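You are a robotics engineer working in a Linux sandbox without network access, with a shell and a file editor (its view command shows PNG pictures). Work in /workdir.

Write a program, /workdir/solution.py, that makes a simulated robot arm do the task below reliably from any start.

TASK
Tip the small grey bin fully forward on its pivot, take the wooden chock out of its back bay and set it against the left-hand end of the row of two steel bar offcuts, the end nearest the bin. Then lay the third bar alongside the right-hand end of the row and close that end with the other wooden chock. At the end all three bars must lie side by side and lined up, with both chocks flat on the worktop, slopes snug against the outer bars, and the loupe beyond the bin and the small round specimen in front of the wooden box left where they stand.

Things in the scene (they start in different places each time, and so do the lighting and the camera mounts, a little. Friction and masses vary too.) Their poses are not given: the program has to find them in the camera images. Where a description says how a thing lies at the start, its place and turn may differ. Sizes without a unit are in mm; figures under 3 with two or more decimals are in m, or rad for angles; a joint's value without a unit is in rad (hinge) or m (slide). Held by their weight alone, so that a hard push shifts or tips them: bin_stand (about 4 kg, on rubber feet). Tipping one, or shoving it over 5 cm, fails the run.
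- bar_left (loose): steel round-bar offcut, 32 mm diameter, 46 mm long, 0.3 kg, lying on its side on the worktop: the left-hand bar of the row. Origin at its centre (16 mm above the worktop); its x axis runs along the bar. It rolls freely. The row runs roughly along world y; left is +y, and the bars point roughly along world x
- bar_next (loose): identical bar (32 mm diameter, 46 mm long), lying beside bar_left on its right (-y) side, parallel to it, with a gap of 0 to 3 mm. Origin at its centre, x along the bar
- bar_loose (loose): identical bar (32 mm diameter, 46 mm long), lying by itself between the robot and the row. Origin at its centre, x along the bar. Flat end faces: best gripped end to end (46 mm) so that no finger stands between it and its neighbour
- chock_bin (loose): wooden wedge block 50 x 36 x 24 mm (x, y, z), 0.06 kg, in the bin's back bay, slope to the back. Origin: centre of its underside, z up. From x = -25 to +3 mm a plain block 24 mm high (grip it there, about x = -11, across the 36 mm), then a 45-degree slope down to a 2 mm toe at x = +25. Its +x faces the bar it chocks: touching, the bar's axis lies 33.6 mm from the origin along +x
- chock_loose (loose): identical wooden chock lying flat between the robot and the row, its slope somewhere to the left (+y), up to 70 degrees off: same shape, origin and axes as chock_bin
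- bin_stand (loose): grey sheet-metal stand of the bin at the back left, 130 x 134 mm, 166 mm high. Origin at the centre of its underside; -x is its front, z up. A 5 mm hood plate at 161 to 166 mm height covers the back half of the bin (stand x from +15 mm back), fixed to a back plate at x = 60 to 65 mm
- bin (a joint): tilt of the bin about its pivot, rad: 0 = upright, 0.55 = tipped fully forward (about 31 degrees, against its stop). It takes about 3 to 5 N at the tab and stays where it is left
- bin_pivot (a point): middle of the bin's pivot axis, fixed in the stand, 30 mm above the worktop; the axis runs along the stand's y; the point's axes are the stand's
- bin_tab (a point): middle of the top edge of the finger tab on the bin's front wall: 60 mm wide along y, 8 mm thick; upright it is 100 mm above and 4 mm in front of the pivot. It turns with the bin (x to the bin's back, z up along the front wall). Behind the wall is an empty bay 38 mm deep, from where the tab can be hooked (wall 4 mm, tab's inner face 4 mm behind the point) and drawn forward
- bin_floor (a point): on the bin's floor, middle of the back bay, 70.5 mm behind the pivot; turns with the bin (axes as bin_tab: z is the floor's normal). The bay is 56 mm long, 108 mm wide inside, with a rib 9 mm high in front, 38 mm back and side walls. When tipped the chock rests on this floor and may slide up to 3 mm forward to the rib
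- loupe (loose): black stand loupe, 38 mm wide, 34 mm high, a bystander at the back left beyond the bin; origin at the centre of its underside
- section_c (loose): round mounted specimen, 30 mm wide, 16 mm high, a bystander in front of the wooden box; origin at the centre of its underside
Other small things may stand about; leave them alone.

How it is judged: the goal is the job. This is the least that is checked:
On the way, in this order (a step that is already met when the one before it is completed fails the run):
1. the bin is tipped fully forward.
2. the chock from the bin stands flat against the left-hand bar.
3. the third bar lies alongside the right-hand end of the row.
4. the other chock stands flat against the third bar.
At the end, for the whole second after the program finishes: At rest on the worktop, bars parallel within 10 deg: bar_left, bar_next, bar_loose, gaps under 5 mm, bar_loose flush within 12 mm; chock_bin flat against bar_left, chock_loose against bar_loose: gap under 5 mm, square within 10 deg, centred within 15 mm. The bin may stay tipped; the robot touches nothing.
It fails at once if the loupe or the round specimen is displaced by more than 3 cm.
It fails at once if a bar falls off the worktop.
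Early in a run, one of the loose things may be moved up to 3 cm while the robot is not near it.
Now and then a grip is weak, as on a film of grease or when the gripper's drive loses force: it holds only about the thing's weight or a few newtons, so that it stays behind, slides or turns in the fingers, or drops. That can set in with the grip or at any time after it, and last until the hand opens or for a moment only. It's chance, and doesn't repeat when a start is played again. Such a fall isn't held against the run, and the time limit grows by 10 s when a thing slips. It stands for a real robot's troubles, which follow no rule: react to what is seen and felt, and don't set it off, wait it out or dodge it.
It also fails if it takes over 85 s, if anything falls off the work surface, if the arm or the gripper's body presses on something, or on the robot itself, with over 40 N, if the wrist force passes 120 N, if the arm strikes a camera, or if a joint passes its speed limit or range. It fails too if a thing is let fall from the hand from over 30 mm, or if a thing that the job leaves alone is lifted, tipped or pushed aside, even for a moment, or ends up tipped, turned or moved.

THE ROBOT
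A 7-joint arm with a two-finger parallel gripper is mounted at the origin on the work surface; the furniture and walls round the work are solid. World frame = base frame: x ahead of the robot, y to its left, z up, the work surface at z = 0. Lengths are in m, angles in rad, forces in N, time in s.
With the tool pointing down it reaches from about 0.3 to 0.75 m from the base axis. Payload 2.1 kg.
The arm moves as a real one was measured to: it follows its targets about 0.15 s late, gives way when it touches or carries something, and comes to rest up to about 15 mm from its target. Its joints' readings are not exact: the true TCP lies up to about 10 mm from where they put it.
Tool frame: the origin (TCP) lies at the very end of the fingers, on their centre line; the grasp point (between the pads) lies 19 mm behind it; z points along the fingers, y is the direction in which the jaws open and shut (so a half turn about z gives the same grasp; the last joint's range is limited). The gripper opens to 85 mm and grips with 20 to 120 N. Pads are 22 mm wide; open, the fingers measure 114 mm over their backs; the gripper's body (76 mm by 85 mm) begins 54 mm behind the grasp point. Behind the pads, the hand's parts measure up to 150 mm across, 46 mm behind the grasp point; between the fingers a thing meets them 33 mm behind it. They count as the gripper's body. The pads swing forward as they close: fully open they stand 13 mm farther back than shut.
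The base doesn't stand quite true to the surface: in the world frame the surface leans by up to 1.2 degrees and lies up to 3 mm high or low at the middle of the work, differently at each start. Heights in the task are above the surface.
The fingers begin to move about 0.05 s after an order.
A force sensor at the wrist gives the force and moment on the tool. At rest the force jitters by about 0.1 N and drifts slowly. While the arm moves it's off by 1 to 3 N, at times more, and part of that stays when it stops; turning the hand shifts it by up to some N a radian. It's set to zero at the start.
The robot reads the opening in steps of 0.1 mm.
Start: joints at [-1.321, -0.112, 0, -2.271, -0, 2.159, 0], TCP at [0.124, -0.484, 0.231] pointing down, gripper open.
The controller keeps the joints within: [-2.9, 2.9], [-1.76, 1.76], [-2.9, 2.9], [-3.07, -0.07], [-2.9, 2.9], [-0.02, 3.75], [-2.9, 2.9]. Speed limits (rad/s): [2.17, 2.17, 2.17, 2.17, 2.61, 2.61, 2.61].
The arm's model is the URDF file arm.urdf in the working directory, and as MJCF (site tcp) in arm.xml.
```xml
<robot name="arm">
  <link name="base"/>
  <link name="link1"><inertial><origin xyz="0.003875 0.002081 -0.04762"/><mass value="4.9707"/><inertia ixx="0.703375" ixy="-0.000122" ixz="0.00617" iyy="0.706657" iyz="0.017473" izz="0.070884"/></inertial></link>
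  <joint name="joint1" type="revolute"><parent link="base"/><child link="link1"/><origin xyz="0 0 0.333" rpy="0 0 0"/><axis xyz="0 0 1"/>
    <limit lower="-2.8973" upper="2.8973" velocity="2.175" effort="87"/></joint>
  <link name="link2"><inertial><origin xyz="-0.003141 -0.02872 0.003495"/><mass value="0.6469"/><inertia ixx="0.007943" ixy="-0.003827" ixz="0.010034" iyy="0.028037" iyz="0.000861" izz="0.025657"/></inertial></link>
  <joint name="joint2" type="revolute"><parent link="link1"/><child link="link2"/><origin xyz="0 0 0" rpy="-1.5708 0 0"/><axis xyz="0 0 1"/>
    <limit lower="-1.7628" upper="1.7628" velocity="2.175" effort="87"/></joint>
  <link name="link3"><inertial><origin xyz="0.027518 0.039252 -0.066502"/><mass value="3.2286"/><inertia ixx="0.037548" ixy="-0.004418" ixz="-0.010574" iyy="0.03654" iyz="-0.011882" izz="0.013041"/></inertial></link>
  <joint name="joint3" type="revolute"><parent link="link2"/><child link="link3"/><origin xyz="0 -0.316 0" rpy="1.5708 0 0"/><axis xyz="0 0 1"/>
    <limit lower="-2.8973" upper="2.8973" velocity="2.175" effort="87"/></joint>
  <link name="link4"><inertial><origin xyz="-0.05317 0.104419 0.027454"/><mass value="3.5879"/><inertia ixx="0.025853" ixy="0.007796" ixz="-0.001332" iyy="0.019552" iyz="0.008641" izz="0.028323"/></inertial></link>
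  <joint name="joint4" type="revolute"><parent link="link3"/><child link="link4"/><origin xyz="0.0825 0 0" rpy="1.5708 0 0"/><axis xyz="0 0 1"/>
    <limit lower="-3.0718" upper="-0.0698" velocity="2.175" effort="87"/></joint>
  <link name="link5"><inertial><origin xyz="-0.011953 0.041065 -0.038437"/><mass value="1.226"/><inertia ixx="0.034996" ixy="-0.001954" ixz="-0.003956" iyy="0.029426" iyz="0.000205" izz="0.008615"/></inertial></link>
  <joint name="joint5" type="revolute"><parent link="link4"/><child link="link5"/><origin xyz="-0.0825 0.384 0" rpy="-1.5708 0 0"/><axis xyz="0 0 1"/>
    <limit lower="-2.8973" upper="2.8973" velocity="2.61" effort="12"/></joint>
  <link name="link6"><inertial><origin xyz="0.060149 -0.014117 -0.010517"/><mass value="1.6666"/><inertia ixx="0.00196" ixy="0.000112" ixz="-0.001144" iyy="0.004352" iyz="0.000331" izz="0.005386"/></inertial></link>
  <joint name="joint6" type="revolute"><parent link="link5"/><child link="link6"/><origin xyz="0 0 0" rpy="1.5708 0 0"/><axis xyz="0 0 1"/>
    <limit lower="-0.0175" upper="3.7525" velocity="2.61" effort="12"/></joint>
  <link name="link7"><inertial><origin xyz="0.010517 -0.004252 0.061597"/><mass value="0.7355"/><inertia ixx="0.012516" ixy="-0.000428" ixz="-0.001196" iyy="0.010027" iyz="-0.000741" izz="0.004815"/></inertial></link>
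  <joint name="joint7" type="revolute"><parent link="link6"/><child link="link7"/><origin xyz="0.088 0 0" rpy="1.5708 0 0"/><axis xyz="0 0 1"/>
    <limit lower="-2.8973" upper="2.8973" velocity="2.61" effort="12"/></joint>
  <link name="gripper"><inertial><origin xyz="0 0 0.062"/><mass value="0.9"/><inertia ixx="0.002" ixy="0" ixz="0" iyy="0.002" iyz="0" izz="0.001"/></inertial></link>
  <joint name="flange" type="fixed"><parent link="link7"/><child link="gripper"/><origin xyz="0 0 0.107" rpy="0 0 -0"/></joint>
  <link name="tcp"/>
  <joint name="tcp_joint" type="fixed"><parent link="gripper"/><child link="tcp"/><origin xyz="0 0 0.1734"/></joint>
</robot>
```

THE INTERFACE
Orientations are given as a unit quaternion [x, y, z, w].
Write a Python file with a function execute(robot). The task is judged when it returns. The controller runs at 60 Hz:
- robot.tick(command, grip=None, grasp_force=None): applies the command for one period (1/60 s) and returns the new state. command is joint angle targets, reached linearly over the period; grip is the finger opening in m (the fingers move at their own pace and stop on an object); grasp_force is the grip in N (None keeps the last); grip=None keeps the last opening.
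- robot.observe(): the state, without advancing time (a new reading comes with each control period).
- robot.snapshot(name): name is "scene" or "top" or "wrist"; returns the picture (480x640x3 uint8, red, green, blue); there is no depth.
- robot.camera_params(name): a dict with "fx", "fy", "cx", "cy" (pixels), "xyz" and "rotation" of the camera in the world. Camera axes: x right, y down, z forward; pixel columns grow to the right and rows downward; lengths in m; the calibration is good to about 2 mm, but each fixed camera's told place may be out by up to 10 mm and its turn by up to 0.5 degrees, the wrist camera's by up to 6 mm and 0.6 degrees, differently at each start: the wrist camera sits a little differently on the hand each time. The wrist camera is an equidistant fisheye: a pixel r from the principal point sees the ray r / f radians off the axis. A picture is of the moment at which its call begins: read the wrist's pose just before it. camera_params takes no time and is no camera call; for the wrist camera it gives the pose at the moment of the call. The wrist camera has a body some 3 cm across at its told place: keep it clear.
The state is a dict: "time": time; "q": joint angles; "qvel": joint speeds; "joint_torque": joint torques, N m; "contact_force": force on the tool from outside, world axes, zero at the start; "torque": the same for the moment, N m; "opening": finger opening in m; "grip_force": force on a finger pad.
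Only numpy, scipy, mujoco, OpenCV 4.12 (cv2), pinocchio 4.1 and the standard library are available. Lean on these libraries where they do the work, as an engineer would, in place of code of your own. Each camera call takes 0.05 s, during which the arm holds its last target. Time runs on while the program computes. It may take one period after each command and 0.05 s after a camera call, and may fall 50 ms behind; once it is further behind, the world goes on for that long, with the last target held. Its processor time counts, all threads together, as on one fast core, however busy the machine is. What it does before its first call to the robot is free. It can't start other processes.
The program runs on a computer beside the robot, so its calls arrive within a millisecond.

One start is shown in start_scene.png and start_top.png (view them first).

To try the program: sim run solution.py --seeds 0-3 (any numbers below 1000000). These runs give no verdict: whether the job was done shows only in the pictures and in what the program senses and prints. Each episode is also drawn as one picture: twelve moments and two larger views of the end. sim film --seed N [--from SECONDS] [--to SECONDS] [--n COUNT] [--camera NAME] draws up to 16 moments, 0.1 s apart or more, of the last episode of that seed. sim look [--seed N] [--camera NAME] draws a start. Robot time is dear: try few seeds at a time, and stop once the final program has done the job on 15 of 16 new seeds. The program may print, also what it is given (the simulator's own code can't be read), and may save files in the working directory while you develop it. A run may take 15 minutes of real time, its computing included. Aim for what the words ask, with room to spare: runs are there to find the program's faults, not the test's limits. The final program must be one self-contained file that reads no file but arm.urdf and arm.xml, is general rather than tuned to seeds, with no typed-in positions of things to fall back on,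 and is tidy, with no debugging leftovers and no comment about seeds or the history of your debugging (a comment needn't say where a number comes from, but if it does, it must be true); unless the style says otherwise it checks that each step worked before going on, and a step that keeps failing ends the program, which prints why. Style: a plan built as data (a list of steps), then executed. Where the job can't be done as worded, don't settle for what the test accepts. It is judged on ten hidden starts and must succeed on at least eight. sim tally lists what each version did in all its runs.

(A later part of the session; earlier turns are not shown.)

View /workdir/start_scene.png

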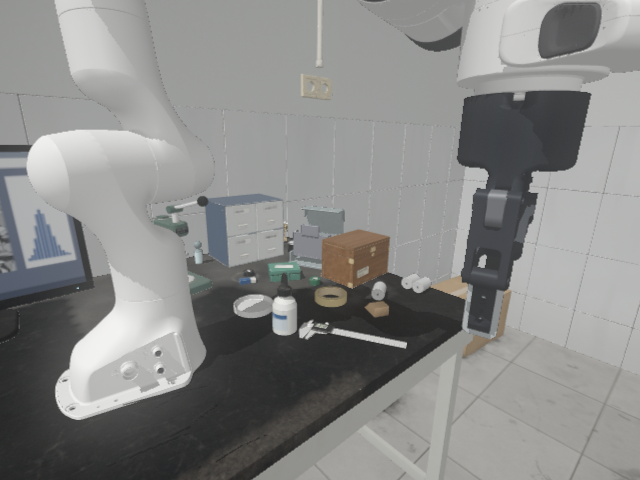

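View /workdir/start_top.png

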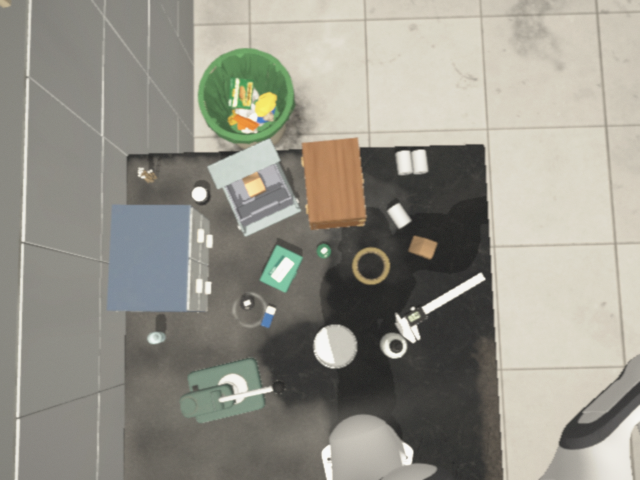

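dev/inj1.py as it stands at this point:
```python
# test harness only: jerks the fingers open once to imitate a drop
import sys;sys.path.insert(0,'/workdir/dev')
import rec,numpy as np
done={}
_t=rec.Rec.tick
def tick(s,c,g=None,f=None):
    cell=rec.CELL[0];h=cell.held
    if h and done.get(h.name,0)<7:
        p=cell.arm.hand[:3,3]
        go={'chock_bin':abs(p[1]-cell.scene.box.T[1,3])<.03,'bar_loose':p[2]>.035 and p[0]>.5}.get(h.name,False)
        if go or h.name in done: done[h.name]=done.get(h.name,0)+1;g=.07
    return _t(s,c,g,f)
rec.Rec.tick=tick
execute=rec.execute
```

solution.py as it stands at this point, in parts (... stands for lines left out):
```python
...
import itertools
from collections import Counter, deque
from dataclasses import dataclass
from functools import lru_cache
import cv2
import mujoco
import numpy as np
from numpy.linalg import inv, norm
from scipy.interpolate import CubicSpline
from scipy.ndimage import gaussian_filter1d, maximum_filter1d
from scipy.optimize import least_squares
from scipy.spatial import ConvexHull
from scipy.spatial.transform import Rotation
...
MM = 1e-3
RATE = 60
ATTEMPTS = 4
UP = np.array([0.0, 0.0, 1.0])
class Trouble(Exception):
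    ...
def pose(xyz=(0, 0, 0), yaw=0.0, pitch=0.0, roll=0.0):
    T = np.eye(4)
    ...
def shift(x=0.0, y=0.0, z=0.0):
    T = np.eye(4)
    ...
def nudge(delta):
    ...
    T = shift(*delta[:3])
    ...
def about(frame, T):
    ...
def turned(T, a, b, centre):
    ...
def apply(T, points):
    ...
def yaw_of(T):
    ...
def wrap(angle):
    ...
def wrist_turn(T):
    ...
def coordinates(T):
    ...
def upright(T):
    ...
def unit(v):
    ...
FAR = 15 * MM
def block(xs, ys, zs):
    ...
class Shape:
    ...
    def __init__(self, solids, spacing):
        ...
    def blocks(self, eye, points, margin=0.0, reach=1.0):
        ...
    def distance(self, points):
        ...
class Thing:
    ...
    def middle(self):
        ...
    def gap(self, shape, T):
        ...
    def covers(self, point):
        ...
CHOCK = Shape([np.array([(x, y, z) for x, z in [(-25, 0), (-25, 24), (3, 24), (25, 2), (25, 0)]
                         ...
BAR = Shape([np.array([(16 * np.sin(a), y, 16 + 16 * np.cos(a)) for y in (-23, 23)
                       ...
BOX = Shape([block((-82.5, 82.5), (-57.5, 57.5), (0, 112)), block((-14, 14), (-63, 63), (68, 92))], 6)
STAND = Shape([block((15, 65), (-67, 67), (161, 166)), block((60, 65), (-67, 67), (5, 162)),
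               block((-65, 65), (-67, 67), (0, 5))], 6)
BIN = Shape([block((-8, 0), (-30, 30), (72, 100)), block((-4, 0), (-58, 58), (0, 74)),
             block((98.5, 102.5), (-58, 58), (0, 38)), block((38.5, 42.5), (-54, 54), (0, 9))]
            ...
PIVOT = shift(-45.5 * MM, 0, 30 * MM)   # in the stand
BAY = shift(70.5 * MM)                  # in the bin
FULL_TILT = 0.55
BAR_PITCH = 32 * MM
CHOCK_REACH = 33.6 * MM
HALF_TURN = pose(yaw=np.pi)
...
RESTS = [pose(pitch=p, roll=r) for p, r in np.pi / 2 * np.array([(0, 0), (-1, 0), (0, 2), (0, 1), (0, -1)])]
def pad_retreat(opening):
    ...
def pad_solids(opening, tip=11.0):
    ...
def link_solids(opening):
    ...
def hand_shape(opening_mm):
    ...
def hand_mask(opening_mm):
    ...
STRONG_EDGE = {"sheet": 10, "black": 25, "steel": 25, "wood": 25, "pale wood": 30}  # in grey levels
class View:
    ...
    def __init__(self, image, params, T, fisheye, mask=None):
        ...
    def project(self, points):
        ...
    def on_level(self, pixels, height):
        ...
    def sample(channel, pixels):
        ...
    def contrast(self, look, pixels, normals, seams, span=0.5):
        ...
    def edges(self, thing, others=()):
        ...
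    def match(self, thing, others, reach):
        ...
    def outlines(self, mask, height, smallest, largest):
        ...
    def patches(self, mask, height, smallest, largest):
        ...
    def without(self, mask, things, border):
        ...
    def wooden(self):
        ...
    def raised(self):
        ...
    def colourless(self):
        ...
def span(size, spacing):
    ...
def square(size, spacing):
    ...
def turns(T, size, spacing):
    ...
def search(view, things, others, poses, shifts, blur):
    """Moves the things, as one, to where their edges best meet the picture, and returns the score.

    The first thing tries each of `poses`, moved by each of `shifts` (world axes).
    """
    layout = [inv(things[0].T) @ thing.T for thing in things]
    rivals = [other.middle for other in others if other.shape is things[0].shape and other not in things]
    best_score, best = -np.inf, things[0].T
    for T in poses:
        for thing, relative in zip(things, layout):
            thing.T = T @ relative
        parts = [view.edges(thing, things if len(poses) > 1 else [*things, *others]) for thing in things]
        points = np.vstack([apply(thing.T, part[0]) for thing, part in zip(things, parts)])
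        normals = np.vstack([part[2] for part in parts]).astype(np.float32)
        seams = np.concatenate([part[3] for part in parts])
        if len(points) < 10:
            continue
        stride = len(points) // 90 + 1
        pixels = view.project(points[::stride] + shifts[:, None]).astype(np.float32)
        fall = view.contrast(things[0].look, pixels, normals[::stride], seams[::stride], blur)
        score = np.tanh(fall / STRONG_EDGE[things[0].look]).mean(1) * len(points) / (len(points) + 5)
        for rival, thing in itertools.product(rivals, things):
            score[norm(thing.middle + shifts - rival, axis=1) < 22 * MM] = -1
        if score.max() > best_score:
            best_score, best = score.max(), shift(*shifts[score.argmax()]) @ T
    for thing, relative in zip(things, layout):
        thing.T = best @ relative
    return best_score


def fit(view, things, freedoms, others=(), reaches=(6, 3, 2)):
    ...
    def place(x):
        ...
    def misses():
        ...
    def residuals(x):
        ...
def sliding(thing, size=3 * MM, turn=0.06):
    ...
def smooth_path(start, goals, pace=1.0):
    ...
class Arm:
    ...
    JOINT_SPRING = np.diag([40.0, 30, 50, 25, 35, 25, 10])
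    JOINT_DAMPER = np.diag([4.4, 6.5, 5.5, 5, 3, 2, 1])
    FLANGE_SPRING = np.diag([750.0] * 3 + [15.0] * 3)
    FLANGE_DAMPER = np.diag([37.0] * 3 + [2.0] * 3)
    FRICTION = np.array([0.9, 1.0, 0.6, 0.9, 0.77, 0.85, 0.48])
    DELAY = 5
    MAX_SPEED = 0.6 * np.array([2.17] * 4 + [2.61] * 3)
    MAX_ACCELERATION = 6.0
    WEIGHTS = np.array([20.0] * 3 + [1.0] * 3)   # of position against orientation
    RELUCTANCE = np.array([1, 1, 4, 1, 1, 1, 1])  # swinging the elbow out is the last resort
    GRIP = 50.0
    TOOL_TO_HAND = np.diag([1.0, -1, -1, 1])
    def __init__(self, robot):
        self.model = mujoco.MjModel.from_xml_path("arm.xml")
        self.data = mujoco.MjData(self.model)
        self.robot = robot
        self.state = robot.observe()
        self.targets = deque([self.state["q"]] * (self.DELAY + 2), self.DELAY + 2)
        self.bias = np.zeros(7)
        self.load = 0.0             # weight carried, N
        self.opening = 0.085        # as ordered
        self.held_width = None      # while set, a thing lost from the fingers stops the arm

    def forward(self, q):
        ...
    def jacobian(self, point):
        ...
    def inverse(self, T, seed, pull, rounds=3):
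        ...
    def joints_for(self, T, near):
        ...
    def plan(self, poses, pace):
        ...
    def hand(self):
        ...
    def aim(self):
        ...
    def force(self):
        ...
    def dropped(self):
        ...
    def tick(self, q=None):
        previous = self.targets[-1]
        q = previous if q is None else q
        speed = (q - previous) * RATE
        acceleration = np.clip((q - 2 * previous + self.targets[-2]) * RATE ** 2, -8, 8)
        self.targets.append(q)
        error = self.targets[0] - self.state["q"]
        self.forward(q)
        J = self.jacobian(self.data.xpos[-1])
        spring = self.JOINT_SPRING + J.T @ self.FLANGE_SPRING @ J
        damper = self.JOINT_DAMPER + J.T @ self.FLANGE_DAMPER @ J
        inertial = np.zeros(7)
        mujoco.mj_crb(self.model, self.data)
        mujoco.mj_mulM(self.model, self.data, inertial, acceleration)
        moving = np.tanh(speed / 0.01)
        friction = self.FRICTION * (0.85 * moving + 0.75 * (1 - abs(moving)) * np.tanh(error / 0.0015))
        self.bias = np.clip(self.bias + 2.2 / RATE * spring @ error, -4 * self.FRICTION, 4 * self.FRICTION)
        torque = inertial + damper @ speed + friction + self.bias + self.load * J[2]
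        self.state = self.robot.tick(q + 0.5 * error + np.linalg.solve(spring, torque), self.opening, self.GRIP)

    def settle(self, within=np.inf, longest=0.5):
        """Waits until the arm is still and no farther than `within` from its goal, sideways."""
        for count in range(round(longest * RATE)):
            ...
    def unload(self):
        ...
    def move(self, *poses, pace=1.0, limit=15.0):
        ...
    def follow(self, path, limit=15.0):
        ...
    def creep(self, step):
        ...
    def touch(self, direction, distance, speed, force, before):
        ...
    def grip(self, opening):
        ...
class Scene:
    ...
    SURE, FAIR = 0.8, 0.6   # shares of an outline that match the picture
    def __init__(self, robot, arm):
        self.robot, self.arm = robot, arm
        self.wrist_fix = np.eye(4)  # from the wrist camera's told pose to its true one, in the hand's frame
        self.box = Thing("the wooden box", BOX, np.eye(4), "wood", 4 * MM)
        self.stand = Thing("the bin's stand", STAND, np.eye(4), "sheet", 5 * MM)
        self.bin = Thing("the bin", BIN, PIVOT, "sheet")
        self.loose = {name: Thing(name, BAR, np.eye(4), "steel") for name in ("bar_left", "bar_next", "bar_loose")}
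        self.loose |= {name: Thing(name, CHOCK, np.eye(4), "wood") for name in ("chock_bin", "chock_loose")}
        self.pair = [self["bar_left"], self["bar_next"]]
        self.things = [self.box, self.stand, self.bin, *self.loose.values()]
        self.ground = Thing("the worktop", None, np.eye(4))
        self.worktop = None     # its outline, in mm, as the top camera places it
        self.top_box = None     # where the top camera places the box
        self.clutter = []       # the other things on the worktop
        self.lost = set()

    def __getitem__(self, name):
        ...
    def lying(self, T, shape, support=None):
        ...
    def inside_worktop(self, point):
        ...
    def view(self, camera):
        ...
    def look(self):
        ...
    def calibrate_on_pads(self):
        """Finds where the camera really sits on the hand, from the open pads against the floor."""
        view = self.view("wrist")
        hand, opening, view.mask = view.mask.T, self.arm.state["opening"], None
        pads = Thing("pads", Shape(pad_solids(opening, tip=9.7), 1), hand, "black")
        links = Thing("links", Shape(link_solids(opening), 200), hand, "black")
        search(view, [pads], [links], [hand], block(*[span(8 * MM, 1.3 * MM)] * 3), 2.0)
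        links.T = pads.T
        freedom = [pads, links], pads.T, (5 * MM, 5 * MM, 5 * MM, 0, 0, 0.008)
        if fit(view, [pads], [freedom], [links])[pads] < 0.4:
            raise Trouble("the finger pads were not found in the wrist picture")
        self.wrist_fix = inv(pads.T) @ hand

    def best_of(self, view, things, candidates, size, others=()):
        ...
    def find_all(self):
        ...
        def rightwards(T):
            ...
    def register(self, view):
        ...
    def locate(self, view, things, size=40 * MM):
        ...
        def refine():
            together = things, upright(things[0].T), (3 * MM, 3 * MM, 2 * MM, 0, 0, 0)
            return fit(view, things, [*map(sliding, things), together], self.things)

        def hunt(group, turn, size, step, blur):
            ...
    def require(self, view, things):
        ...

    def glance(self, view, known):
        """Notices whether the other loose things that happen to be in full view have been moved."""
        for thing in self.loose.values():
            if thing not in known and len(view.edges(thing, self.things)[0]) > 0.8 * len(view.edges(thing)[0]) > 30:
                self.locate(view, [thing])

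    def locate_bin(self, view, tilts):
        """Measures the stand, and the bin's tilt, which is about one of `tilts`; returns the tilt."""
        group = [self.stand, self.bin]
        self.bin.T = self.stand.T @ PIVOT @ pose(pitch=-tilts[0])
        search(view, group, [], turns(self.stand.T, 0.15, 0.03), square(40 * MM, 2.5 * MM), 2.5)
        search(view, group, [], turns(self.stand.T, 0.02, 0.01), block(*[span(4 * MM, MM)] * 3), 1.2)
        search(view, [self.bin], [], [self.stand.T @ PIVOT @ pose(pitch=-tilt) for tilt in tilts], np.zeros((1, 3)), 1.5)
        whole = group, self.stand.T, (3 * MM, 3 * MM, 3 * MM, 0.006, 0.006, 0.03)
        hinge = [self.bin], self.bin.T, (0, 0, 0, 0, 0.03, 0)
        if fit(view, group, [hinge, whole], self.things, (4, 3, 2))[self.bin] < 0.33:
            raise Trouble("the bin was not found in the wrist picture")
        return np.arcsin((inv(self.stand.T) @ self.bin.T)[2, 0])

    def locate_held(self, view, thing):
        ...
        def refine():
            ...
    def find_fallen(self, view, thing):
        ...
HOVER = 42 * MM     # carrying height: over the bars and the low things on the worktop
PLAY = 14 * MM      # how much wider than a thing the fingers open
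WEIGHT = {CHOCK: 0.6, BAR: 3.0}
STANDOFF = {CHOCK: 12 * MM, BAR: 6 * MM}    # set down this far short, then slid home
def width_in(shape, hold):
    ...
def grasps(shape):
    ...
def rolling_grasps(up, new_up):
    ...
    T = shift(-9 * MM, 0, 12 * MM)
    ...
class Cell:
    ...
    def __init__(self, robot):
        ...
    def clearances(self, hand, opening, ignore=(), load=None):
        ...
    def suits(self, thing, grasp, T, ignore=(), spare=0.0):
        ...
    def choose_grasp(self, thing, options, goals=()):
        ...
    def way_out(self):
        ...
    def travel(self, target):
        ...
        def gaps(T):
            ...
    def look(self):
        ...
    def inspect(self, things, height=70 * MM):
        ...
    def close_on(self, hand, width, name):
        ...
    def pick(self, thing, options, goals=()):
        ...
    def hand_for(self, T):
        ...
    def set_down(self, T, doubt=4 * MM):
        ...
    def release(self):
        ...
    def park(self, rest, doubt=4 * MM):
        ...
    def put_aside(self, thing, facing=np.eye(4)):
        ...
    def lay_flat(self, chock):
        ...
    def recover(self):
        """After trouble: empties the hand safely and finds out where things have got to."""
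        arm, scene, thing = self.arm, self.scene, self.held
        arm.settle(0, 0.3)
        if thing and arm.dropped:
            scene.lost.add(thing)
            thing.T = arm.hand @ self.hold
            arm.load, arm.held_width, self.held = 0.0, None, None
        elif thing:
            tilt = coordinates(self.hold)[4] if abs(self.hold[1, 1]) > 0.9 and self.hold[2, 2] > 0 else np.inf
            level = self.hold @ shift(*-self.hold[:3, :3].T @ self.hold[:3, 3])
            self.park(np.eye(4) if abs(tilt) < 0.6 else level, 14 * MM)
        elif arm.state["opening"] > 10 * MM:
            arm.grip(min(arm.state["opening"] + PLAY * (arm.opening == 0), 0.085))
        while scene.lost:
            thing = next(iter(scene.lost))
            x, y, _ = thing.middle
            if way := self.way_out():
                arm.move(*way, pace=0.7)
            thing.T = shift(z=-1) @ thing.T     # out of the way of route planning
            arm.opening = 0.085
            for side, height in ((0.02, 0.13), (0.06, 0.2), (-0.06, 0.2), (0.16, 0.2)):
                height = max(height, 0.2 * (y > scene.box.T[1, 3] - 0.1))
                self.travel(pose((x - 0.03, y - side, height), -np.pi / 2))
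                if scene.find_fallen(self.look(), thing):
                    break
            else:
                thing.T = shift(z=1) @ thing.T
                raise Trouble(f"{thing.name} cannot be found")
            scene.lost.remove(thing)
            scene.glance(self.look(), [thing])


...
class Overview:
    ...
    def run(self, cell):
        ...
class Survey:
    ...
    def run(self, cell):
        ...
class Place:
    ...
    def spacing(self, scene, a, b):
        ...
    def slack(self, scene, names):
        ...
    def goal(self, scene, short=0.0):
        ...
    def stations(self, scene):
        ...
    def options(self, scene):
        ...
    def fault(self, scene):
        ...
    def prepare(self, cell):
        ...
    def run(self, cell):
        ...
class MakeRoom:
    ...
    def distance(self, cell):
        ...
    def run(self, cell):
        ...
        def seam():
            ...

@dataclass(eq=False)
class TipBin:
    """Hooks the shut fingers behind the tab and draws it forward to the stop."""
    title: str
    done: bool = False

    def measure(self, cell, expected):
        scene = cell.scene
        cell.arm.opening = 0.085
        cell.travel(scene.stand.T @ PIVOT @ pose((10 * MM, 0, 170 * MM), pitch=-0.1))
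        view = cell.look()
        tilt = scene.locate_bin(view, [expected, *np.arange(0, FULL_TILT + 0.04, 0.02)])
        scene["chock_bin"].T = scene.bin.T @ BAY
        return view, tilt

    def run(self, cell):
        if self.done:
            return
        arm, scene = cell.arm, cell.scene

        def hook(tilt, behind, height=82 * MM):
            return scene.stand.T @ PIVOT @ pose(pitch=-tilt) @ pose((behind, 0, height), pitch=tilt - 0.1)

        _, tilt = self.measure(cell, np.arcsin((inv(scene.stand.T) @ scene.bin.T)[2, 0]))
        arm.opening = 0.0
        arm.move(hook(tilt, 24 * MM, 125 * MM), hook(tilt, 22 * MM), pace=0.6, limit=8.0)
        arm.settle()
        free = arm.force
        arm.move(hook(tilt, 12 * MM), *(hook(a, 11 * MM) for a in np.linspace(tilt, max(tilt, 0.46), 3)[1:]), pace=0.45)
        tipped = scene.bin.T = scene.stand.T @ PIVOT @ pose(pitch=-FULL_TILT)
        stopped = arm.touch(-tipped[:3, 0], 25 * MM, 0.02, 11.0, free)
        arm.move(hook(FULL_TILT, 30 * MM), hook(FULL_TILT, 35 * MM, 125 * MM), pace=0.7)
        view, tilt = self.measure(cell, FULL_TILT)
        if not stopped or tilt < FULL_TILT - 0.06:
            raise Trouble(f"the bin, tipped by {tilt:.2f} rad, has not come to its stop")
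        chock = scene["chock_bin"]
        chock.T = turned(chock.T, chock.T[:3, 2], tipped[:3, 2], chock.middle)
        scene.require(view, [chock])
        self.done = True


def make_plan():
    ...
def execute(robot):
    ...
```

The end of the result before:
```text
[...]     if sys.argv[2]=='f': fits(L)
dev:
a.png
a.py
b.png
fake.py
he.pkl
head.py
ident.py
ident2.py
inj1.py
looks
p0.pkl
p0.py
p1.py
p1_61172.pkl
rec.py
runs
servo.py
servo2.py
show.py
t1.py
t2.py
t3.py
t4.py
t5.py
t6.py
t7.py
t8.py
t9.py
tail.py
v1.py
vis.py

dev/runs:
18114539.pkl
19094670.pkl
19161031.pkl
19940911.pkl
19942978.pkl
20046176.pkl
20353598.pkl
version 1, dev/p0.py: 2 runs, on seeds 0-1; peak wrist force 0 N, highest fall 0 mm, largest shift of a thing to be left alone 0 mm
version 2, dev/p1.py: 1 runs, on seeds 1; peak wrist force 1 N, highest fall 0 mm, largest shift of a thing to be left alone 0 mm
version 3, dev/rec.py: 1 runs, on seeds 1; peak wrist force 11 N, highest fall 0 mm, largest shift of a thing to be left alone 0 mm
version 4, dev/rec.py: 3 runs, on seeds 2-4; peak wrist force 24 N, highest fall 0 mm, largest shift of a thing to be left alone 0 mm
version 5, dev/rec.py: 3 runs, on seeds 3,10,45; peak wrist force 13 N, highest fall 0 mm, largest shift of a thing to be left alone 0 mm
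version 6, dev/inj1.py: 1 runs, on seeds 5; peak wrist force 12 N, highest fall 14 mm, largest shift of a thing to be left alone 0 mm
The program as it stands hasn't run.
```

```bash
cd /workdir && sed -n '890,1150p' solution.py
```

```text

    def find_fallen(self, view, thing):
        """Searches a wrist picture for a thing that may lie anywhere, anyhow; tells whether it is there."""
        candidates = []     # (look, poses, shifts)
        if thing.shape is BAR:
            centre = view.on_level(view.centre[None], 0.0)[0]
            candidates = [("steel", turns(self.lying(pose(centre + tile, -np.pi / 2), BAR), 1.5, 0.2),
                           square(39 * MM, 3 * MM))
                          for tile in square(80 * MM, 80 * MM)]
        else:
            others = [other for other in self.loose.values() if other is not thing and other.shape is CHOCK]
            pale = view.without(view.wooden() & (view.channel["pale wood"] > 45), others, 3)
            pale = cv2.morphologyEx(pale, cv2.MORPH_OPEN, np.ones((5, 5), np.uint8))
            surfaces = [(self.ground.T, None), (self.box.T @ shift(z=BOX.high[2]), self.box), (self.bin.T, self.bin)]
            for surface, owner in surfaces:
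                height = (surface @ BAY if owner is self.bin else surface)[2, 3] + 14 * MM
                for patch in view.patches(pale, height, 500, 3600):
                    point = patch[:3, 3] + height * UP
                    if next((t for t in (self.box, self.bin) if t.covers(point)), None) is not owner:
                        continue
                    place = shift(*point - surface[:3, 3]) @ surface
                    candidates += [("pale wood" if owner is self.box else "wood",
                                    [self.lying(T @ rest @ shift(*-CHOCK.middle), CHOCK, surface)
                                     for T in turns(place, np.pi, 0.2)],
                                    square(12 * MM, 2 * MM) @ surface[:3, :3].T) for rest in RESTS]
        results = [(0.0, 0.0, thing.look, thing.T)]
        for thing.look, poses, shifts in candidates:
            search(view, [thing], self.things, poses, shifts, 2.5)
            agree = fit(view, [thing], [sliding(thing, 5 * MM, 0.15)], self.things)[thing]
            score = search(view, [thing], self.things, [thing.T], np.zeros((1, 3)), 1.0)
            results.append((agree + score, agree, thing.look, thing.T))
        found = max(results, key=lambda result: result[0])
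        _, agree, thing.look, thing.T = found if found[1] > self.SURE else results[0]
        if thing.shape is BAR and yaw_of(thing.T) > 0:
            thing.T = thing.T @ HALF_TURN
        return agree > 0


# ------------------------------------------------------------------ handling things

HOVER = 42 * MM     # carrying height: over the bars and the low things on the worktop
PLAY = 14 * MM      # how much wider than a thing the fingers open
WEIGHT = {CHOCK: 0.6, BAR: 3.0}
STANDOFF = {CHOCK: 12 * MM, BAR: 6 * MM}    # set down this far short, then slid home


def width_in(shape, hold):
    """The width between the jaws of a shape at pose `hold` in the hand."""
    return np.ptp(shape.corners @ hold[1, :3])


@lru_cache(maxsize=None)
def grasps(shape):
    """Hand poses in the frame of a thing that lies flat, most upright first, the pads 4.5 mm off the surface."""
    centre = np.array([-7.5, 0, 14] if shape is CHOCK else [0, 0, 16]) * MM
    width = width_in(shape, np.eye(4))
    leans = [(lean, 0) for lean in (0, 6, -6, 10, -10, 14, -14, 20, -20, 27, -27, 35, -35)]
    leans += itertools.product((0, 20, -20, 35, -35), (12, -12) if shape is CHOCK else ())
    poses = []
    for (lean, roll), yaw in itertools.product(np.radians(leans), (0, np.pi)):
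        drop = centre[2] - 4.5 * MM - 11 * MM * abs(np.sin(lean)) - (width + PLAY) / 2 * abs(np.sin(roll))
        poses.append(pose(centre, yaw, lean, roll) @ shift(z=-drop / np.cos(lean) - pad_retreat(width)))
    return poses


def rolling_grasps(up, new_up):
    """Hand poses, in a chock's frame, from which it can be rolled so that `new_up` points up."""
    z, y = unit(up + new_up), np.cross(up, new_up)
    T = shift(-9 * MM, 0, 12 * MM)
    T[:3, :3] = np.c_[np.cross(y, z), y, z]
    return [T @ turn @ shift(z=-2 * MM) for turn in (np.eye(4), HALF_TURN)]


class Cell:
    """The arm and the scene together, with the motions that the steps are made of."""

    def __init__(self, robot):
        self.arm = Arm(robot)
        self.scene = Scene(robot, self.arm)
        self.held = None    # the thing in the hand
        self.hold = None    # its pose in the hand's frame

    def clearances(self, hand, opening, ignore=(), load=None):
        """By how much the hand, and a load (shape, pose in the hand), exceed the margin of each thing."""
        bodies = [(hand_shape(2 * round(opening / MM / 2)), hand)]
        if load:
            bodies.append((load[0], hand @ load[1]))
        return (thing.gap(*body) - thing.margin
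                for thing in [*self.scene.things, *self.scene.clutter] if thing not in ignore for body in bodies)

    def suits(self, thing, grasp, T, ignore=(), spare=0.0):
        """Whether the open hand has room, and the wrist the range, to be at `grasp` on the thing at T."""
        hand = T @ grasp
        gaps = self.clearances(hand, width_in(thing.shape, inv(grasp)) + PLAY, [thing, *ignore])
        return abs(wrist_turn(hand)) < 2.75 and hand[2, 2] > 0.6 and all(gap > spare for gap in gaps)

    def choose_grasp(self, thing, options, goals=()):
        """The first grasp with which the thing can be taken and brought to all `goals`, or None."""
        for spare, grasp in itertools.product((0, -1.5 * MM), options):
            if (all(self.suits(thing, grasp, T, spare=spare) for T in [*goals, thing.T])
                    and self.suits(thing, grasp, about(thing.T @ grasp, shift(z=HOVER / 2)) @ thing.T, spare=spare)):
                return grasp
        return None

    def way_out(self):
        """The poses that take the hand and its load clear of where they have been working."""
        scene, hand = self.scene, self.arm.aim
        lowest = apply(hand @ self.hold, self.held.shape.corners) if self.held else hand[None, :3, 3]
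        if scene.bin.covers(hand[:3, 3]):
            floor, height = scene.bin.T, 85 * MM
        else:
            floor, height = scene.ground.T, HOVER + BOX.high[2] * scene.box.covers(hand[:3, 3])
        rise = height - apply(inv(floor), lowest)[:, 2].min()
        if rise < 6 * MM:
            return []
        poses = [hand]
        if self.held and self.held.shape is CHOCK:
            chock = hand @ self.hold
            if any(bar.gap(CHOCK, chock @ shift(z=14 * MM)) < 0 for bar in scene.loose.values() if bar.shape is BAR):
                poses.append(about(chock, shift(-1.3 * STANDOFF[CHOCK])) @ hand)    # its toe is under a bar
        return [*poses[1:], shift(*rise * floor[:3, 2]) @ poses[-1]]

    def travel(self, target):
        """Goes to `target` by the lowest clear route."""
        arm = self.arm
        if way := self.way_out():
            arm.move(*way, pace=0.7)
        start = arm.aim
        opening = arm.state["opening"] if self.held else arm.opening
        load = (self.held.shape, self.hold) if self.held else None

        def gaps(T):
            return np.array(list(self.clearances(T, opening, [self.held], load)))

        needed = np.minimum(3 * MM, np.minimum(gaps(start), gaps(target)) - 2 * MM)
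        middle = (coordinates(start) + coordinates(target)) / 2
        routes = [[], *([shift(y=-side) @ pose(middle[:3], *middle[3:])] for side in (0.03, 0.06))]
        for height, side in itertools.product((0.135, 0.19), (0, 0.03)):
            routes.append([shift(0, -side, max(0, height - T[2, 3])) @ T for T in (start, target)])
        for route in routes:
            path = arm.plan([*route, target], 0.8 if self.held else 1.0)
            if all((gaps(arm.forward(q)) >= needed).all() for q in path[6:-6:3]):
                arm.follow(path)
                return
        raise Trouble("there is no clear route")

    def look(self):
        """A wrist picture, in which the thing in the hand is measured too."""
        view = self.scene.look()
        if self.arm.dropped:
            raise Trouble("the load slipped out of the fingers")
        if self.held:
            self.held.T = view.mask.T @ self.hold
            self.scene.locate_held(view, self.held)
            self.hold = inv(view.mask.T) @ self.held.T
        return view

    def inspect(self, things, height=70 * MM):
        """Looks straight down on things in the row and measures them."""
        row = self.scene["bar_left"].T
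        middle = np.mean([apply(inv(row), thing.middle) for thing in things], axis=0)
        if self.held:
            height = HOVER - apply(self.hold, self.held.shape.corners)[:, 2].min()
        self.travel(row @ shift(max(middle[0] + (55 if self.held else 35) * MM, 30 * MM), 0, height))
        view = self.look()
        self.scene.require(view, things)
        self.scene.glance(view, [*things, self.held])

    def close_on(self, hand, width, name):
        """Goes down to `hand` from above it and closes the fingers on something of that width."""
        arm = self.arm
        arm.move(hand @ shift(z=HOVER - 8 * MM), hand, pace=0.55, limit=8.0)
        arm.settle(1 * MM)
        if abs(arm.grip(0.0) - width) > 3 * MM:
            raise Trouble(f"the fingers did not close on {name}")
        if arm.state["grip_force"] < arm.GRIP / 3:
            raise Trouble(f"the grip on {name} is weak")

    def pick(self, thing, options, goals=()):
        """Takes the thing with the first of the grasps `options` that also suits the poses `goals`."""
        arm, scene = self.arm, self.scene
        for looks in range(4):
            grasp = self.choose_grasp(thing, options, goals)
            if grasp is None:
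                raise Trouble(f"there is no room to grasp {thing.name}")
            width = (thing.shape.high - thing.shape.low)[abs(grasp[:3, 1]).argmax()]
            arm.opening = width_in(thing.shape, inv(grasp)) + PLAY
            above = thing.T @ grasp @ shift(z=HOVER)
            offset = inv(arm.aim) @ above
            if looks and norm(offset[:3, 3]) < 8 * MM and np.trace(offset[:3, :3]) > 2.97:
                break
            self.travel(above)
            before = thing.middle
            scene.require(self.look(), [thing])
            if scene.bin.covers(before) and norm(thing.middle - before) < 8 * MM:
                for part in (scene.stand, scene.bin):   # the closer look places these better too
                    part.T = shift(*thing.middle - before) @ part.T
        self.close_on(thing.T @ grasp, width, thing.name)
        # The pads have squared and centred it.
        hold = inv(arm.hand) @ thing.T
        across = hold[:3, abs(hold[1, :3]).argmax()]
        hold = turned(hold, across * np.sign(across[1]), (0, 1, 0), apply(hold, thing.shape.middle))
        self.held, self.hold = thing, shift(y=-apply(hold, thing.shape.middle)[1]) @ hold
        thing.look = "wood" if thing.shape is CHOCK else "steel"
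        arm.held_width, arm.load = width, WEIGHT[thing.shape]

    def hand_for(self, T):
        """The hand pose that puts the held thing at T."""
        return T @ inv(self.hold)

    def set_down(self, T, doubt=4 * MM):
        """Lowers the held thing from above T until the worktop is felt, within `doubt` of where expected."""
        arm, hand = self.arm, self.hand_for(T)
        arm.move(shift(z=HOVER - 6 * MM) @ hand, shift(z=doubt + MM) @ hand, pace=0.55, limit=8.0)
        arm.settle(0.7 * MM, 0.3)
        if not arm.touch(-UP, 2 * doubt + 6 * MM, 0.010, 3.5, arm.force):
            raise Trouble(f"the worktop was not felt under {self.held.name}")

    def release(self):
        arm, thing = self.arm, self.held
        thing.T = self.scene.lying(arm.hand @ self.hold, thing.shape)
        arm.unload()
        arm.grip(width_in(thing.shape, self.hold) + PLAY)
        self.held = None

    def park(self, rest, doubt=4 * MM):
        """Puts the held thing down, lying as `rest` says, on the nearest free spot on this side of the row."""
        scene, thing = self.scene, self.held
        row, here = scene["bar_left"].T, self.arm.aim[:3, 3]
        spots = [apply(row, point) for point in block(span(0.24, 0.015), np.arange(-0.27, -0.08, 0.015), [0])]
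        spots = [spot for spot in spots if scene.inside_worktop(spot) > 35 * MM and norm(spot) > 0.33
                 and spot[1] < scene.box.T[1, 3] - 0.08]
        spots.sort(key=lambda spot: norm(spot - here))
        for spare, spot, turn in itertools.product((8 * MM, 2 * MM), spots, (0, np.pi, 0.7, -0.7)):
            T = pose(spot, yaw_of(row) + turn) @ rest @ shift(*-thing.shape.middle)
            T = shift(z=spot[2] - apply(T, thing.shape.corners)[:, 2].min()) @ T
            if (all(other.gap(thing.shape, T) > spare for other in [*scene.things, *scene.clutter] if other is not thing)
                    and self.suits(thing, inv(self.hold), T, spare=spare)):
                self.travel(shift(z=HOVER) @ self.hand_for(T))
                self.set_down(T, doubt)
                self.release()
                return
        raise Trouble(f"there is no free spot to put {thing.name} down")

    def put_aside(self, thing, facing=np.eye(4)):
        print(f"{thing.name} is put aside first")
        self.pick(thing, grasps(thing.shape))
        self.park(facing)

    def lay_flat(self, chock):
        """Rolls a chock that has tumbled back onto its underside, a quarter turn at a time."""
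        while chock.T[2, 2] < 0.7:
            up = np.eye(3)[abs(chock.T[2, :3]).argmax()] * np.sign(chock.T[2, :3])
            rest = RESTS[0] if up[0] > 0 else RESTS[1]
            print(f"{chock.name} has tumbled and is rolled over")
            self.pick(chock, rolling_grasps(up, rest[2, :3].round()))
            self.park(rest)

    def recover(self):
        """After trouble: empties the hand safely and finds out where things have got to."""
        arm, scene, thing = self.arm, self.scene, self.held
```

```bash
cd /workdir && cp solution.py dev/v3.py && python3 - <<'E'
s=open('solution.py').read()
def rep(a,b):
    global s
    assert s.count(a)==1,(s.count(a),a)
    s=s.replace(a,b)
rep('''            together = things, upright(things[0].T), (3 * MM, 3 * MM, 2 * MM, 0, 0, 0)
''','''            depth = 0 if things[0].look == "pale wood" else 2 * MM     # wood on wood is too faint to range
            together = things, upright(things[0].T), (3 * MM, 3 * MM, depth, 0, 0, 0)
''')
rep('''    def locate_bin(self, view, tilts):
        """Measures the stand, and the bin's tilt, which is about one of `tilts`; returns the tilt."""
        group = [self.stand, self.bin]
        self.bin.T = self.stand.T @ PIVOT @ pose(pitch=-tilts[0])
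        search(view, group, [], turns(self.stand.T, 0.15, 0.03), square(40 * MM, 2.5 * MM), 2.5)
        search(view, group, [], turns(self.stand.T, 0.02, 0.01), block(*[span(4 * MM, MM)] * 3), 1.2)
        search(view, [self.bin], [], [self.stand.T @ PIVOT @ pose(pitch=-tilt) for tilt in tilts], np.zeros((1, 3)), 1.5)
''','''    def locate_bin(self, view, size):
        """Measures the stand, which is within `size` of where it is thought to be, and returns the bin's tilt."""
        group = [self.stand, self.bin]
        before = self.stand.T, self.bin.T
        search(view, group, [], turns(self.stand.T, 4 * size, 0.03), square(size, 2.5 * MM), 2.5)
        search(view, group, [], turns(self.stand.T, 0.02, 0.01), block(*[span(4 * MM, MM)] * 3), 1.2)
        tilted = [self.stand.T @ PIVOT @ pose(pitch=-tilt) for tilt in np.linspace(0, FULL_TILT, 28)]
        search(view, [self.bin], [], tilted, np.zeros((1, 3)), 1.5)
''')
rep('''< 0.33:
            raise Trouble("the bin was not found''','''< 0.33:
            self.stand.T, self.bin.T = before
            raise Trouble("the bin was not found''')
rep('''    def measure(self, cell, expected):''','''    def measure(self, cell, doubt):''')
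rep('''scene.locate_bin(view, [expected, *np.arange(0, FULL_TILT + 0.04, 0.02)])''','''scene.locate_bin(view, doubt)''')
rep('''self.measure(cell, np.arcsin((inv(scene.stand.T) @ scene.bin.T)[2, 0]))''','''self.measure(cell, 45 * MM)''')
rep('''self.measure(cell, FULL_TILT)''','''self.measure(cell, 10 * MM)''')
rep('''        view = self.view("wrist")
        hand, opening, view.mask''','''        self.wrist_fix = np.eye(4)
        view = self.view("wrist")
        hand, opening, view.mask''')
rep('''        parts = [view.edges(thing, things if len(poses) > 1 else [*things, *others]) for thing in things]
''','''        parts = [view.edges(thing, hiding) for thing in things]
''')
rep('''    best_score, best = -np.inf, things[0].T
''','''    hiding = things if len(poses) > 1 else [*things, *others]   # a wide search does not know what hides what
    best_score, best = -np.inf, things[0].T
''')
open('solution.py','w').write(s)
E
python3 dev/show.py 20353598 e | tail -40; cat dev/t9.py
```

```text
3.37-3.52 settle  F [ 0.4 -0.1 -0.2] max dF 1.3 gf 0
3.52-4.25 follow  F [ 0.9  0.2 -1.4] max dF 3.5 gf 0
4.25-4.68 settle  F [ 0.6 -0.1 -0. ] max dF 2.4 gf 0
4.68-5.02 settle  F [ 0.6 -0.1  0. ] max dF 0.3 gf 0
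5.02-6.57 follow  F [-0.3 -0.5  0.1] max dF 4.7 gf 0
6.57-6.72 settle  F [-0.6 -1.4  0. ] max dF 0.9 gf 0
6.72-6.72 locate_bin 0.020543527702590315 F [-0.6 -1.4  0. ] max dF 0.0 gf 0
6.72-8.00 follow  F [-0.1 -0.7 -1. ] max dF 1.9 gf 0
8.00-8.15 settle  F [-0.4 -1.1  0. ] max dF 1.3 gf 0
8.15-9.48 follow  F [ 4.4  0.7 -2.6] max dF 7.7 gf 2
9.48-10.58 touch True F [ 5.7  1.3 -0.6] max dF 9.8 gf 3
10.58-11.45 follow  F [-1.3 -0.7  1. ] max dF 7.8 gf 0
11.45-11.98 follow  F [ 1.2 -0.7  1.3] max dF 3.7 gf 0
11.98-12.13 settle  F [-0.2 -0.9 -0.5] max dF 2.8 gf 0
12.13-12.13 locate_bin 0.5225218971751521 F [-0.2 -0.9 -0.5] max dF 0.0 gf 0
12.13-13.39 follow  F [-1.1 -1.  -0.6] max dF 3.1 gf 0
13.39-13.78 settle  F [-0.8 -1.1 -0.5] max dF 0.9 gf 0
13.78-14.79 follow  F [-0.7 -1.5 -0.9] max dF 1.6 gf 0
14.79-14.94 settle  F [-1.1 -1.2 -0.4] max dF 1.2 gf 0
14.94-15.18 grip 0.035074 F [-2.2 -1.8  2.5] max dF 3.3 gf 53
15.18-16.04 follow  F [-1.4 -1.2 -0.5] max dF 6.5 gf 52
16.04-17.82 follow !the load slipped out of the fingers F [-0.3 -3.  -1. ] max dF 5.5 gf 0
17.82-18.12 settle  F [ 0.3 -0.2  0. ] max dF 3.9 gf 0
18.12-18.54 follow  F [-0.2 -3.1 -1.8] max dF 4.7 gf 0
18.54-18.94 settle  F [ 0.5 -0.1 -0.2] max dF 4.6 gf 0
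18.94-19.83 follow  F [ 0.3 -1.1  1.7] max dF 3.7 gf 0
19.83-19.98 settle  F [ 0.2 -0.3 -0. ] max dF 2.7 gf 0
19.98-20.92 follow  F [0.3 0.9 0.3] max dF 2.7 gf 0
20.92-21.22 settle  F [0.9 0.  0.3] max dF 1.9 gf 0
21.22-21.85 settle  F [ 0.6 -0.   0.1] max dF 0.4 gf 0
21.85-22.75 follow  F [ 0.8  0.1 -0.2] max dF 3.7 gf 0
22.75-22.90 settle  F [-0.1 -0.3  0.2] max dF 1.4 gf 0
22.90-23.65 follow  F [-1.1 -2.6 -1.4] max dF 3.9 gf 0
23.65-23.80 settle  F [-0.2 -0.9 -0.4] max dF 3.3 gf 0
23.80-24.42 follow  F [ 1.5 -2.  -1.1] max dF 2.5 gf 0
24.42-24.57 settle  F [ 0.4 -1.1 -0.2] max dF 2.3 gf 0
24.57-24.98 settle  F [ 0.2 -1.3  0.1] max dF 0.5 gf 0
24.98-25.14 grip 0.05665800000000001 F [ 0.3 -1.3  0. ] max dF 0.5 gf 0
25.14-25.50 settle  F [ 0.2 -1.3 -0.1] max dF 0.3 gf 0
25.50-25.67 grip 0.05665800000000001 F [ 0.4 -1.1 -0. ] max dF 0.2 gf 0
import sys;sys.path.insert(0,'/workdir/dev')
from show import *
rng=np.random.default_rng(0)
for p in sorted(glob.glob('dev/runs/*.pkl')):
    L=pickle.load(open(p,'rb'))
    for f in [f for f in L['fits'] if 'the bin' in f['names'] and f['shot']>1][:2]:
        v=mkview(L,f);out=[]
        st=f['poses']["the bin's stand"];t0=np.arcsin((inv(st)@f['poses']['the bin'])[2,0])
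        for k in range(8):
            sc=Scene(None,None)
            for t in sc.things: t.T=f['poses'].get(t.name,t.T)
            sc.stand.T=st@pose((*rng.uniform(-.028,.028,2),rng.uniform(-.003,.003)),rng.uniform(-.12,.12))
            try: tl=sc.locate_bin(v,[.55*(t0>.3),*np.arange(0,.59,.02)])
            except Trouble: tl=-9
            ag=fit(v,[sc.bin],[sliding(sc.bin,1e-6,1e-6)],sc.things,(2,))[sc.bin]
            out.append(f"{norm((sc.stand.T-st)[:3,3])*1e3:.0f}/{tl:.2f}/{ag:.2f}")
        print(p[-12:],f['shot'],*out)
```

```bash
cd /workdir && python3 - <<'E'
s=open('solution.py').read()
def rep(a,b):
    global s
    assert s.count(a)==1,(s.count(a),a)
    s=s.replace(a,b)
rep('''        self.held_width = None      # while set, a thing lost from the fingers stops the arm
''','''        self.held_width = None      # while set, a thing lost from the fingers stops the arm
        self.last_held = None       # the joint angles at which it was last felt
''')
rep('''self.opening, self.GRIP)

''','''self.opening, self.GRIP)
        if self.state["grip_force"] > self.GRIP / 3 and not self.dropped:
            self.last_held = self.state["q"]

''')
rep('''            thing.T = arm.hand @ self.hold
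            arm.load''','''            thing.T = arm.forward(arm.last_held) @ self.hold
            arm.load''')
open('solution.py','w').write(s)
s=open('dev/t9.py').read().replace("[.55*(t0>.3),*np.arange(0,.59,.02)]",".045 if t0<.3 else .01").replace("st@pose((*rng.uniform(-.028,.028,2),rng.uniform(-.003,.003)),rng.uniform(-.12,.12))","st@pose((*(k_:=1 if t0<.3 else .2)*rng.uniform(-.035,.035,2),rng.uniform(-.003,.003)),k_*rng.uniform(-.12,.12));sc.bin.T=sc.stand.T@PIVOT@pose(pitch=-.55*(t0>.3))")
open('dev/t9.py','w').write(s)
E
python3 dev/t9.py; python3 dev/show.py 19161031 t 0 80 1 | awk '{print}' | grep -n "gf" | sed -n '1p'; python3 dev/show.py 19942978 e | grep -B3 -A3 '!' ; python3 dev/show.py 20046176 e | grep -B3 -A3 '!';python3 dev/show.py 19940911 e | grep -B3 -A3 '!'
```

```text
18114539.pkl 5 0/0.02/0.71 1/-0.00/0.66 1/-0.00/0.67 1/-0.00/0.66 1/-0.00/0.66 1/-0.00/0.68 1/-0.00/0.68 1/-0.00/0.67
18114539.pkl 6 6/0.53/0.61 7/0.56/0.57 6/0.54/0.56 6/0.54/0.58 6/0.55/0.55 6/0.56/0.49 6/0.54/0.57 6/0.54/0.58
19094670.pkl 6 1/-0.01/0.83 1/-0.01/0.83 1/-0.01/0.83 1/-0.01/0.83 1/-0.01/0.83 1/-0.01/0.83 1/-0.01/0.83 1/-0.01/0.83
19094670.pkl 7 0/0.53/0.67 0/0.52/0.67 1/0.53/0.67 0/0.53/0.67 1/0.52/0.68 0/0.53/0.68 1/0.53/0.67 1/0.52/0.68
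19161031.pkl 8 1/-0.02/0.70 0/0.02/0.70 1/-0.02/0.70 1/-0.01/0.70 0/0.02/0.69 1/0.02/0.71 0/0.02/0.70 0/0.02/0.70
19161031.pkl 9 1/0.52/0.62 1/0.52/0.62 1/0.53/0.64 1/0.53/0.64 1/0.53/0.63 1/0.53/0.63 1/0.53/0.63 1/0.53/0.63
19940911.pkl 8 0/0.01/0.82 0/0.01/0.82 0/0.01/0.82 0/0.01/0.82 0/0.01/0.82 0/0.01/0.82 0/0.01/0.82 0/0.01/0.82
19940911.pkl 9 1/0.54/0.72 1/0.54/0.72 1/0.54/0.73 1/0.54/0.73 1/0.54/0.73 1/0.54/0.73 1/0.54/0.72 1/0.54/0.73
19942978.pkl 6 2/0.01/0.64 1/0.03/0.61 2/0.01/0.65 1/0.03/0.60 2/0.02/0.63 2/0.01/0.65 1/0.03/0.62 2/0.01/0.65
19942978.pkl 7 1/0.56/0.57 1/0.56/0.56 1/0.56/0.57 0/0.57/0.59 1/0.56/0.56 1/0.56/0.57 0/0.57/0.59 0/0.57/0.58
20046176.pkl 6 0/0.01/0.76 1/-0.00/0.73 1/-0.00/0.74 1/-0.01/0.67 1/-0.00/0.75 0/0.01/0.77 0/0.01/0.78 0/0.01/0.77
20046176.pkl 7 0/0.55/0.68 0/0.55/0.67 0/0.55/0.69 0/0.55/0.70 0/0.55/0.70 0/0.55/0.69 0/0.55/0.71 0/0.55/0.68
20353598.pkl 6 1/-0.01/0.76 0/0.02/0.79 1/-0.01/0.78 1/-0.01/0.80 0/0.02/0.78 0/0.02/0.78 1/-0.01/0.78 1/-0.01/0.79
20353598.pkl 7 0/0.51/0.64 0/0.52/0.64 0/0.52/0.63 1/0.51/0.63 1/0.51/0.63 0/0.52/0.63 0/0.52/0.62 0/0.52/0.62
10.61-11.47 follow  F [-1.5 -0.   0.3] max dF 7.6 gf 0
11.47-12.01 follow  F [1.2 0.1 0.6] max dF 4.2 gf 0
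12.01-12.16 settle  F [-1.   0.  -0.7] max dF 3.2 gf 0
12.16-12.16 locate_bin !the bin was not found in the wrist picture F [-1.   0.  -0.7] max dF 0.0 gf 0
12.16-12.63 settle  F [-0.5 -0.1 -0.3] max dF 0.9 gf 0
12.63-12.80 grip 0.08505800000000001 F [-0.5 -0.2 -0.4] max dF 0.2 gf 0
12.80-13.07 follow  F [-0.5  0.  -0.2] max dF 0.4 gf 0
10.51-11.38 follow  F [-0.3 -0.7  0.8] max dF 7.7 gf 0
11.38-11.91 follow  F [ 1.5 -0.4  1.5] max dF 3.1 gf 0
11.91-12.06 settle  F [ 0.2 -0.4 -0.5] max dF 2.9 gf 0
12.06-12.06 locate_bin !the bin was not found in the wrist picture F [ 0.2 -0.4 -0.5] max dF 0.0 gf 0
12.06-12.48 settle  F [ 0.3 -0.8 -0.4] max dF 1.2 gf 0
12.48-12.65 grip 0.08505800000000001 F [ 0.4 -0.8 -0.2] max dF 0.6 gf 0
12.65-12.92 follow  F [ 0.8 -0.8  0.5] max dF 0.8 gf 0
12.92-13.07 settle  F [ 0.4 -0.6  0.1] max dF 0.9 gf 0
13.07-13.07 locate_bin !the bin was not found in the wrist picture F [ 0.4 -0.6  0.1] max dF 0.0 gf 0
13.07-13.51 settle  F [ 0.3 -0.7  0. ] max dF 0.2 gf 0
13.51-13.68 grip 0.08505800000000001 F [ 0.2 -0.6  0. ] max dF 0.2 gf 0
13.68-13.94 follow  F [ 0.1 -0.5 -0.2] max dF 0.5 gf 0
--
52.88-53.89 follow  F [-0.4 -0.4 -0.3] max dF 3.3 gf 0
53.89-54.04 settle  F [-0.1 -0.6  0.2] max dF 0.7 gf 0
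54.04-54.27 grip 0.034932000000000005 F [ 0.9 -0.2  0.8] max dF 10.6 gf 50
54.27-54.94 follow !the load slipped out of the fingers F [ 0.4 -0.2  0.7] max dF 3.1 gf 0
54.94-55.24 settle  F [ 0.  -0.7  0.1] max dF 1.2 gf 0
55.24-56.69 follow  F [-0.2  0.2  0.3] max dF 3.2 gf 0
56.69-56.84 settle  F [-0.2  0.1  0.1] max dF 0.5 gf 0
Traceback (most recent call last):
  File "/workdir/dev/show.py", line 41, in <module>
    if sys.argv[2]=='t': trace(L,*map(float,sys.argv[3:5]),*map(int,sys.argv[5:]))
                         ~~~~~^^^^^^^^^^^^^^^^^^^^^^^^^^^^^^^^^^^^^^^^^^^^^^^^^^^^
  File "/workdir/dev/show.py", line 29, in trace
    H=A.forward(st['q']);print(f"{st['time']:.2f}",H[:3,3]*1e3,'err',(A.forward(goal)-H)[:3,3]*1e3,'F',st['contact_force'],f"op {st['opening']*1e3:.1f} gf {st['grip_force']:.1f}")
                                                                      ~~~~~~~~~^^^^^^
  File "/workdir/solution.py", line 526, in forward
    self.data.qpos[:] = q
    ~~~~~~~~~~~~~~^^^
ValueError: could not broadcast input array from shape (6,) into shape (7,)
```

```bash
cd /workdir && sed -i 's/tilt < FULL_TILT - 0.06/tilt < FULL_TILT - 0.09/' solution.py && sim run dev/inj1.py --seeds 5 ; sim run dev/rec.py --seeds 25,39,0
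```

```text
seed 5: ran (32.18 s, 4.28 s of it while the program computed)
  peaks (forces smoothed over 0.04 s; joint_speed as a share of its limit): {'wrist_N': 12.35, 'joint_speed': 0.62}
  printed:
    17.8 s, trying to set the bin's chock against the left-hand bar: the load slipped out of the fingers
    21.6 s, trying to set the bin's chock against the left-hand bar: chock_bin is not where it was expected
    28.5 s, trying to set the bin's chock against the left-hand bar: chock_bin is not where it was expected
    chock_bin is put aside first
    30.7 s, trying to set the bin's chock against the left-hand bar: there is no room to grasp chock_bin
    Stopped: could not set the bin's chock against the left-hand bar in 4 attempts.
    final bar_left:(-0.0,0.0,0) bar_next:(34.3,-2.0,-1) bar_loose:(136.5,-58.1,-33) chock_bin:(-78.4,-14.7,129) chock_loose:(-9.4,-122.2,121) tilt [-0.007, 0.524] rot [-0.5  1.2  0.3] fix [ 3.9 -1.6  2.5]
    /workdir/dev/runs/20766344.pkl
seed 5 drawn, picture: /workdir/pics/film_12_5.png
1 run
seed 25: ran (59.13 s, 1.62 s of it while the program computed)
  peaks (forces smoothed over 0.04 s; joint_speed as a share of its limit): {'wrist_N': 12.69, 'joint_speed': 0.61}
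  printed:
    bar_loose is put aside first
    Done after 57.6 s.
    final bar_left:(-0.0,-0.0,-0) bar_next:(31.8,-3.1,-0) bar_loose:(63.6,-3.4,0) chock_bin:(-33.9,0.9,0) chock_loose:(96.6,-3.3,-180) tilt [0.008, 0.517] rot [ 0.1  1.  -0.3] fix [-3.   3.7 -0.1]
    /workdir/dev/runs/21033563.pkl
seed 39: ran (66.67 s, 1.5 s of it while the program computed)
  peaks (forces smoothed over 0.04 s; joint_speed as a share of its limit): {'wrist_N': 12.04, 'joint_speed': 0.59}
  printed:
    the row is slid 45 mm to the right
    chock_loose is put aside first
    Done after 65.3 s.
    final bar_left:(0.0,-0.0,0) bar_next:(32.1,-0.0,-0) bar_loose:(64.2,-0.3,0) chock_bin:(-34.0,0.6,1) chock_loose:(97.0,-0.3,-180) tilt [0.006, 0.563] rot [-0.4  1.4  0.1] fix [ 2.2 -2.8  0.3]
    /workdir/dev/runs/21058061.pkl
seed 0: ran (54.76 s, 1.31 s of it while the program computed)
  peaks (forces smoothed over 0.04 s; joint_speed as a share of its limit): {'wrist_N': 11.43, 'joint_speed': 0.62}
  printed:
    the row is slid 15 mm to the left
    Done after 53.3 s.
    final bar_left:(0.0,0.0,0) bar_next:(32.0,-0.5,-0) bar_loose:(63.8,-0.7,0) chock_bin:(-33.9,0.2,1) chock_loose:(95.6,-0.5,180) tilt [0.035, 0.557] rot [0.  1.5 0. ] fix [-3.2 -1.9 -1.1]
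    /workdir/dev/runs/21009086.pkl
seed 0 drawn, picture: /workdir/pics/film_15_0.png
seed 25 drawn, picture: /workdir/pics/film_15_25.png
seed 39 drawn, picture: /workdir/pics/film_15_39.png
3 run
```

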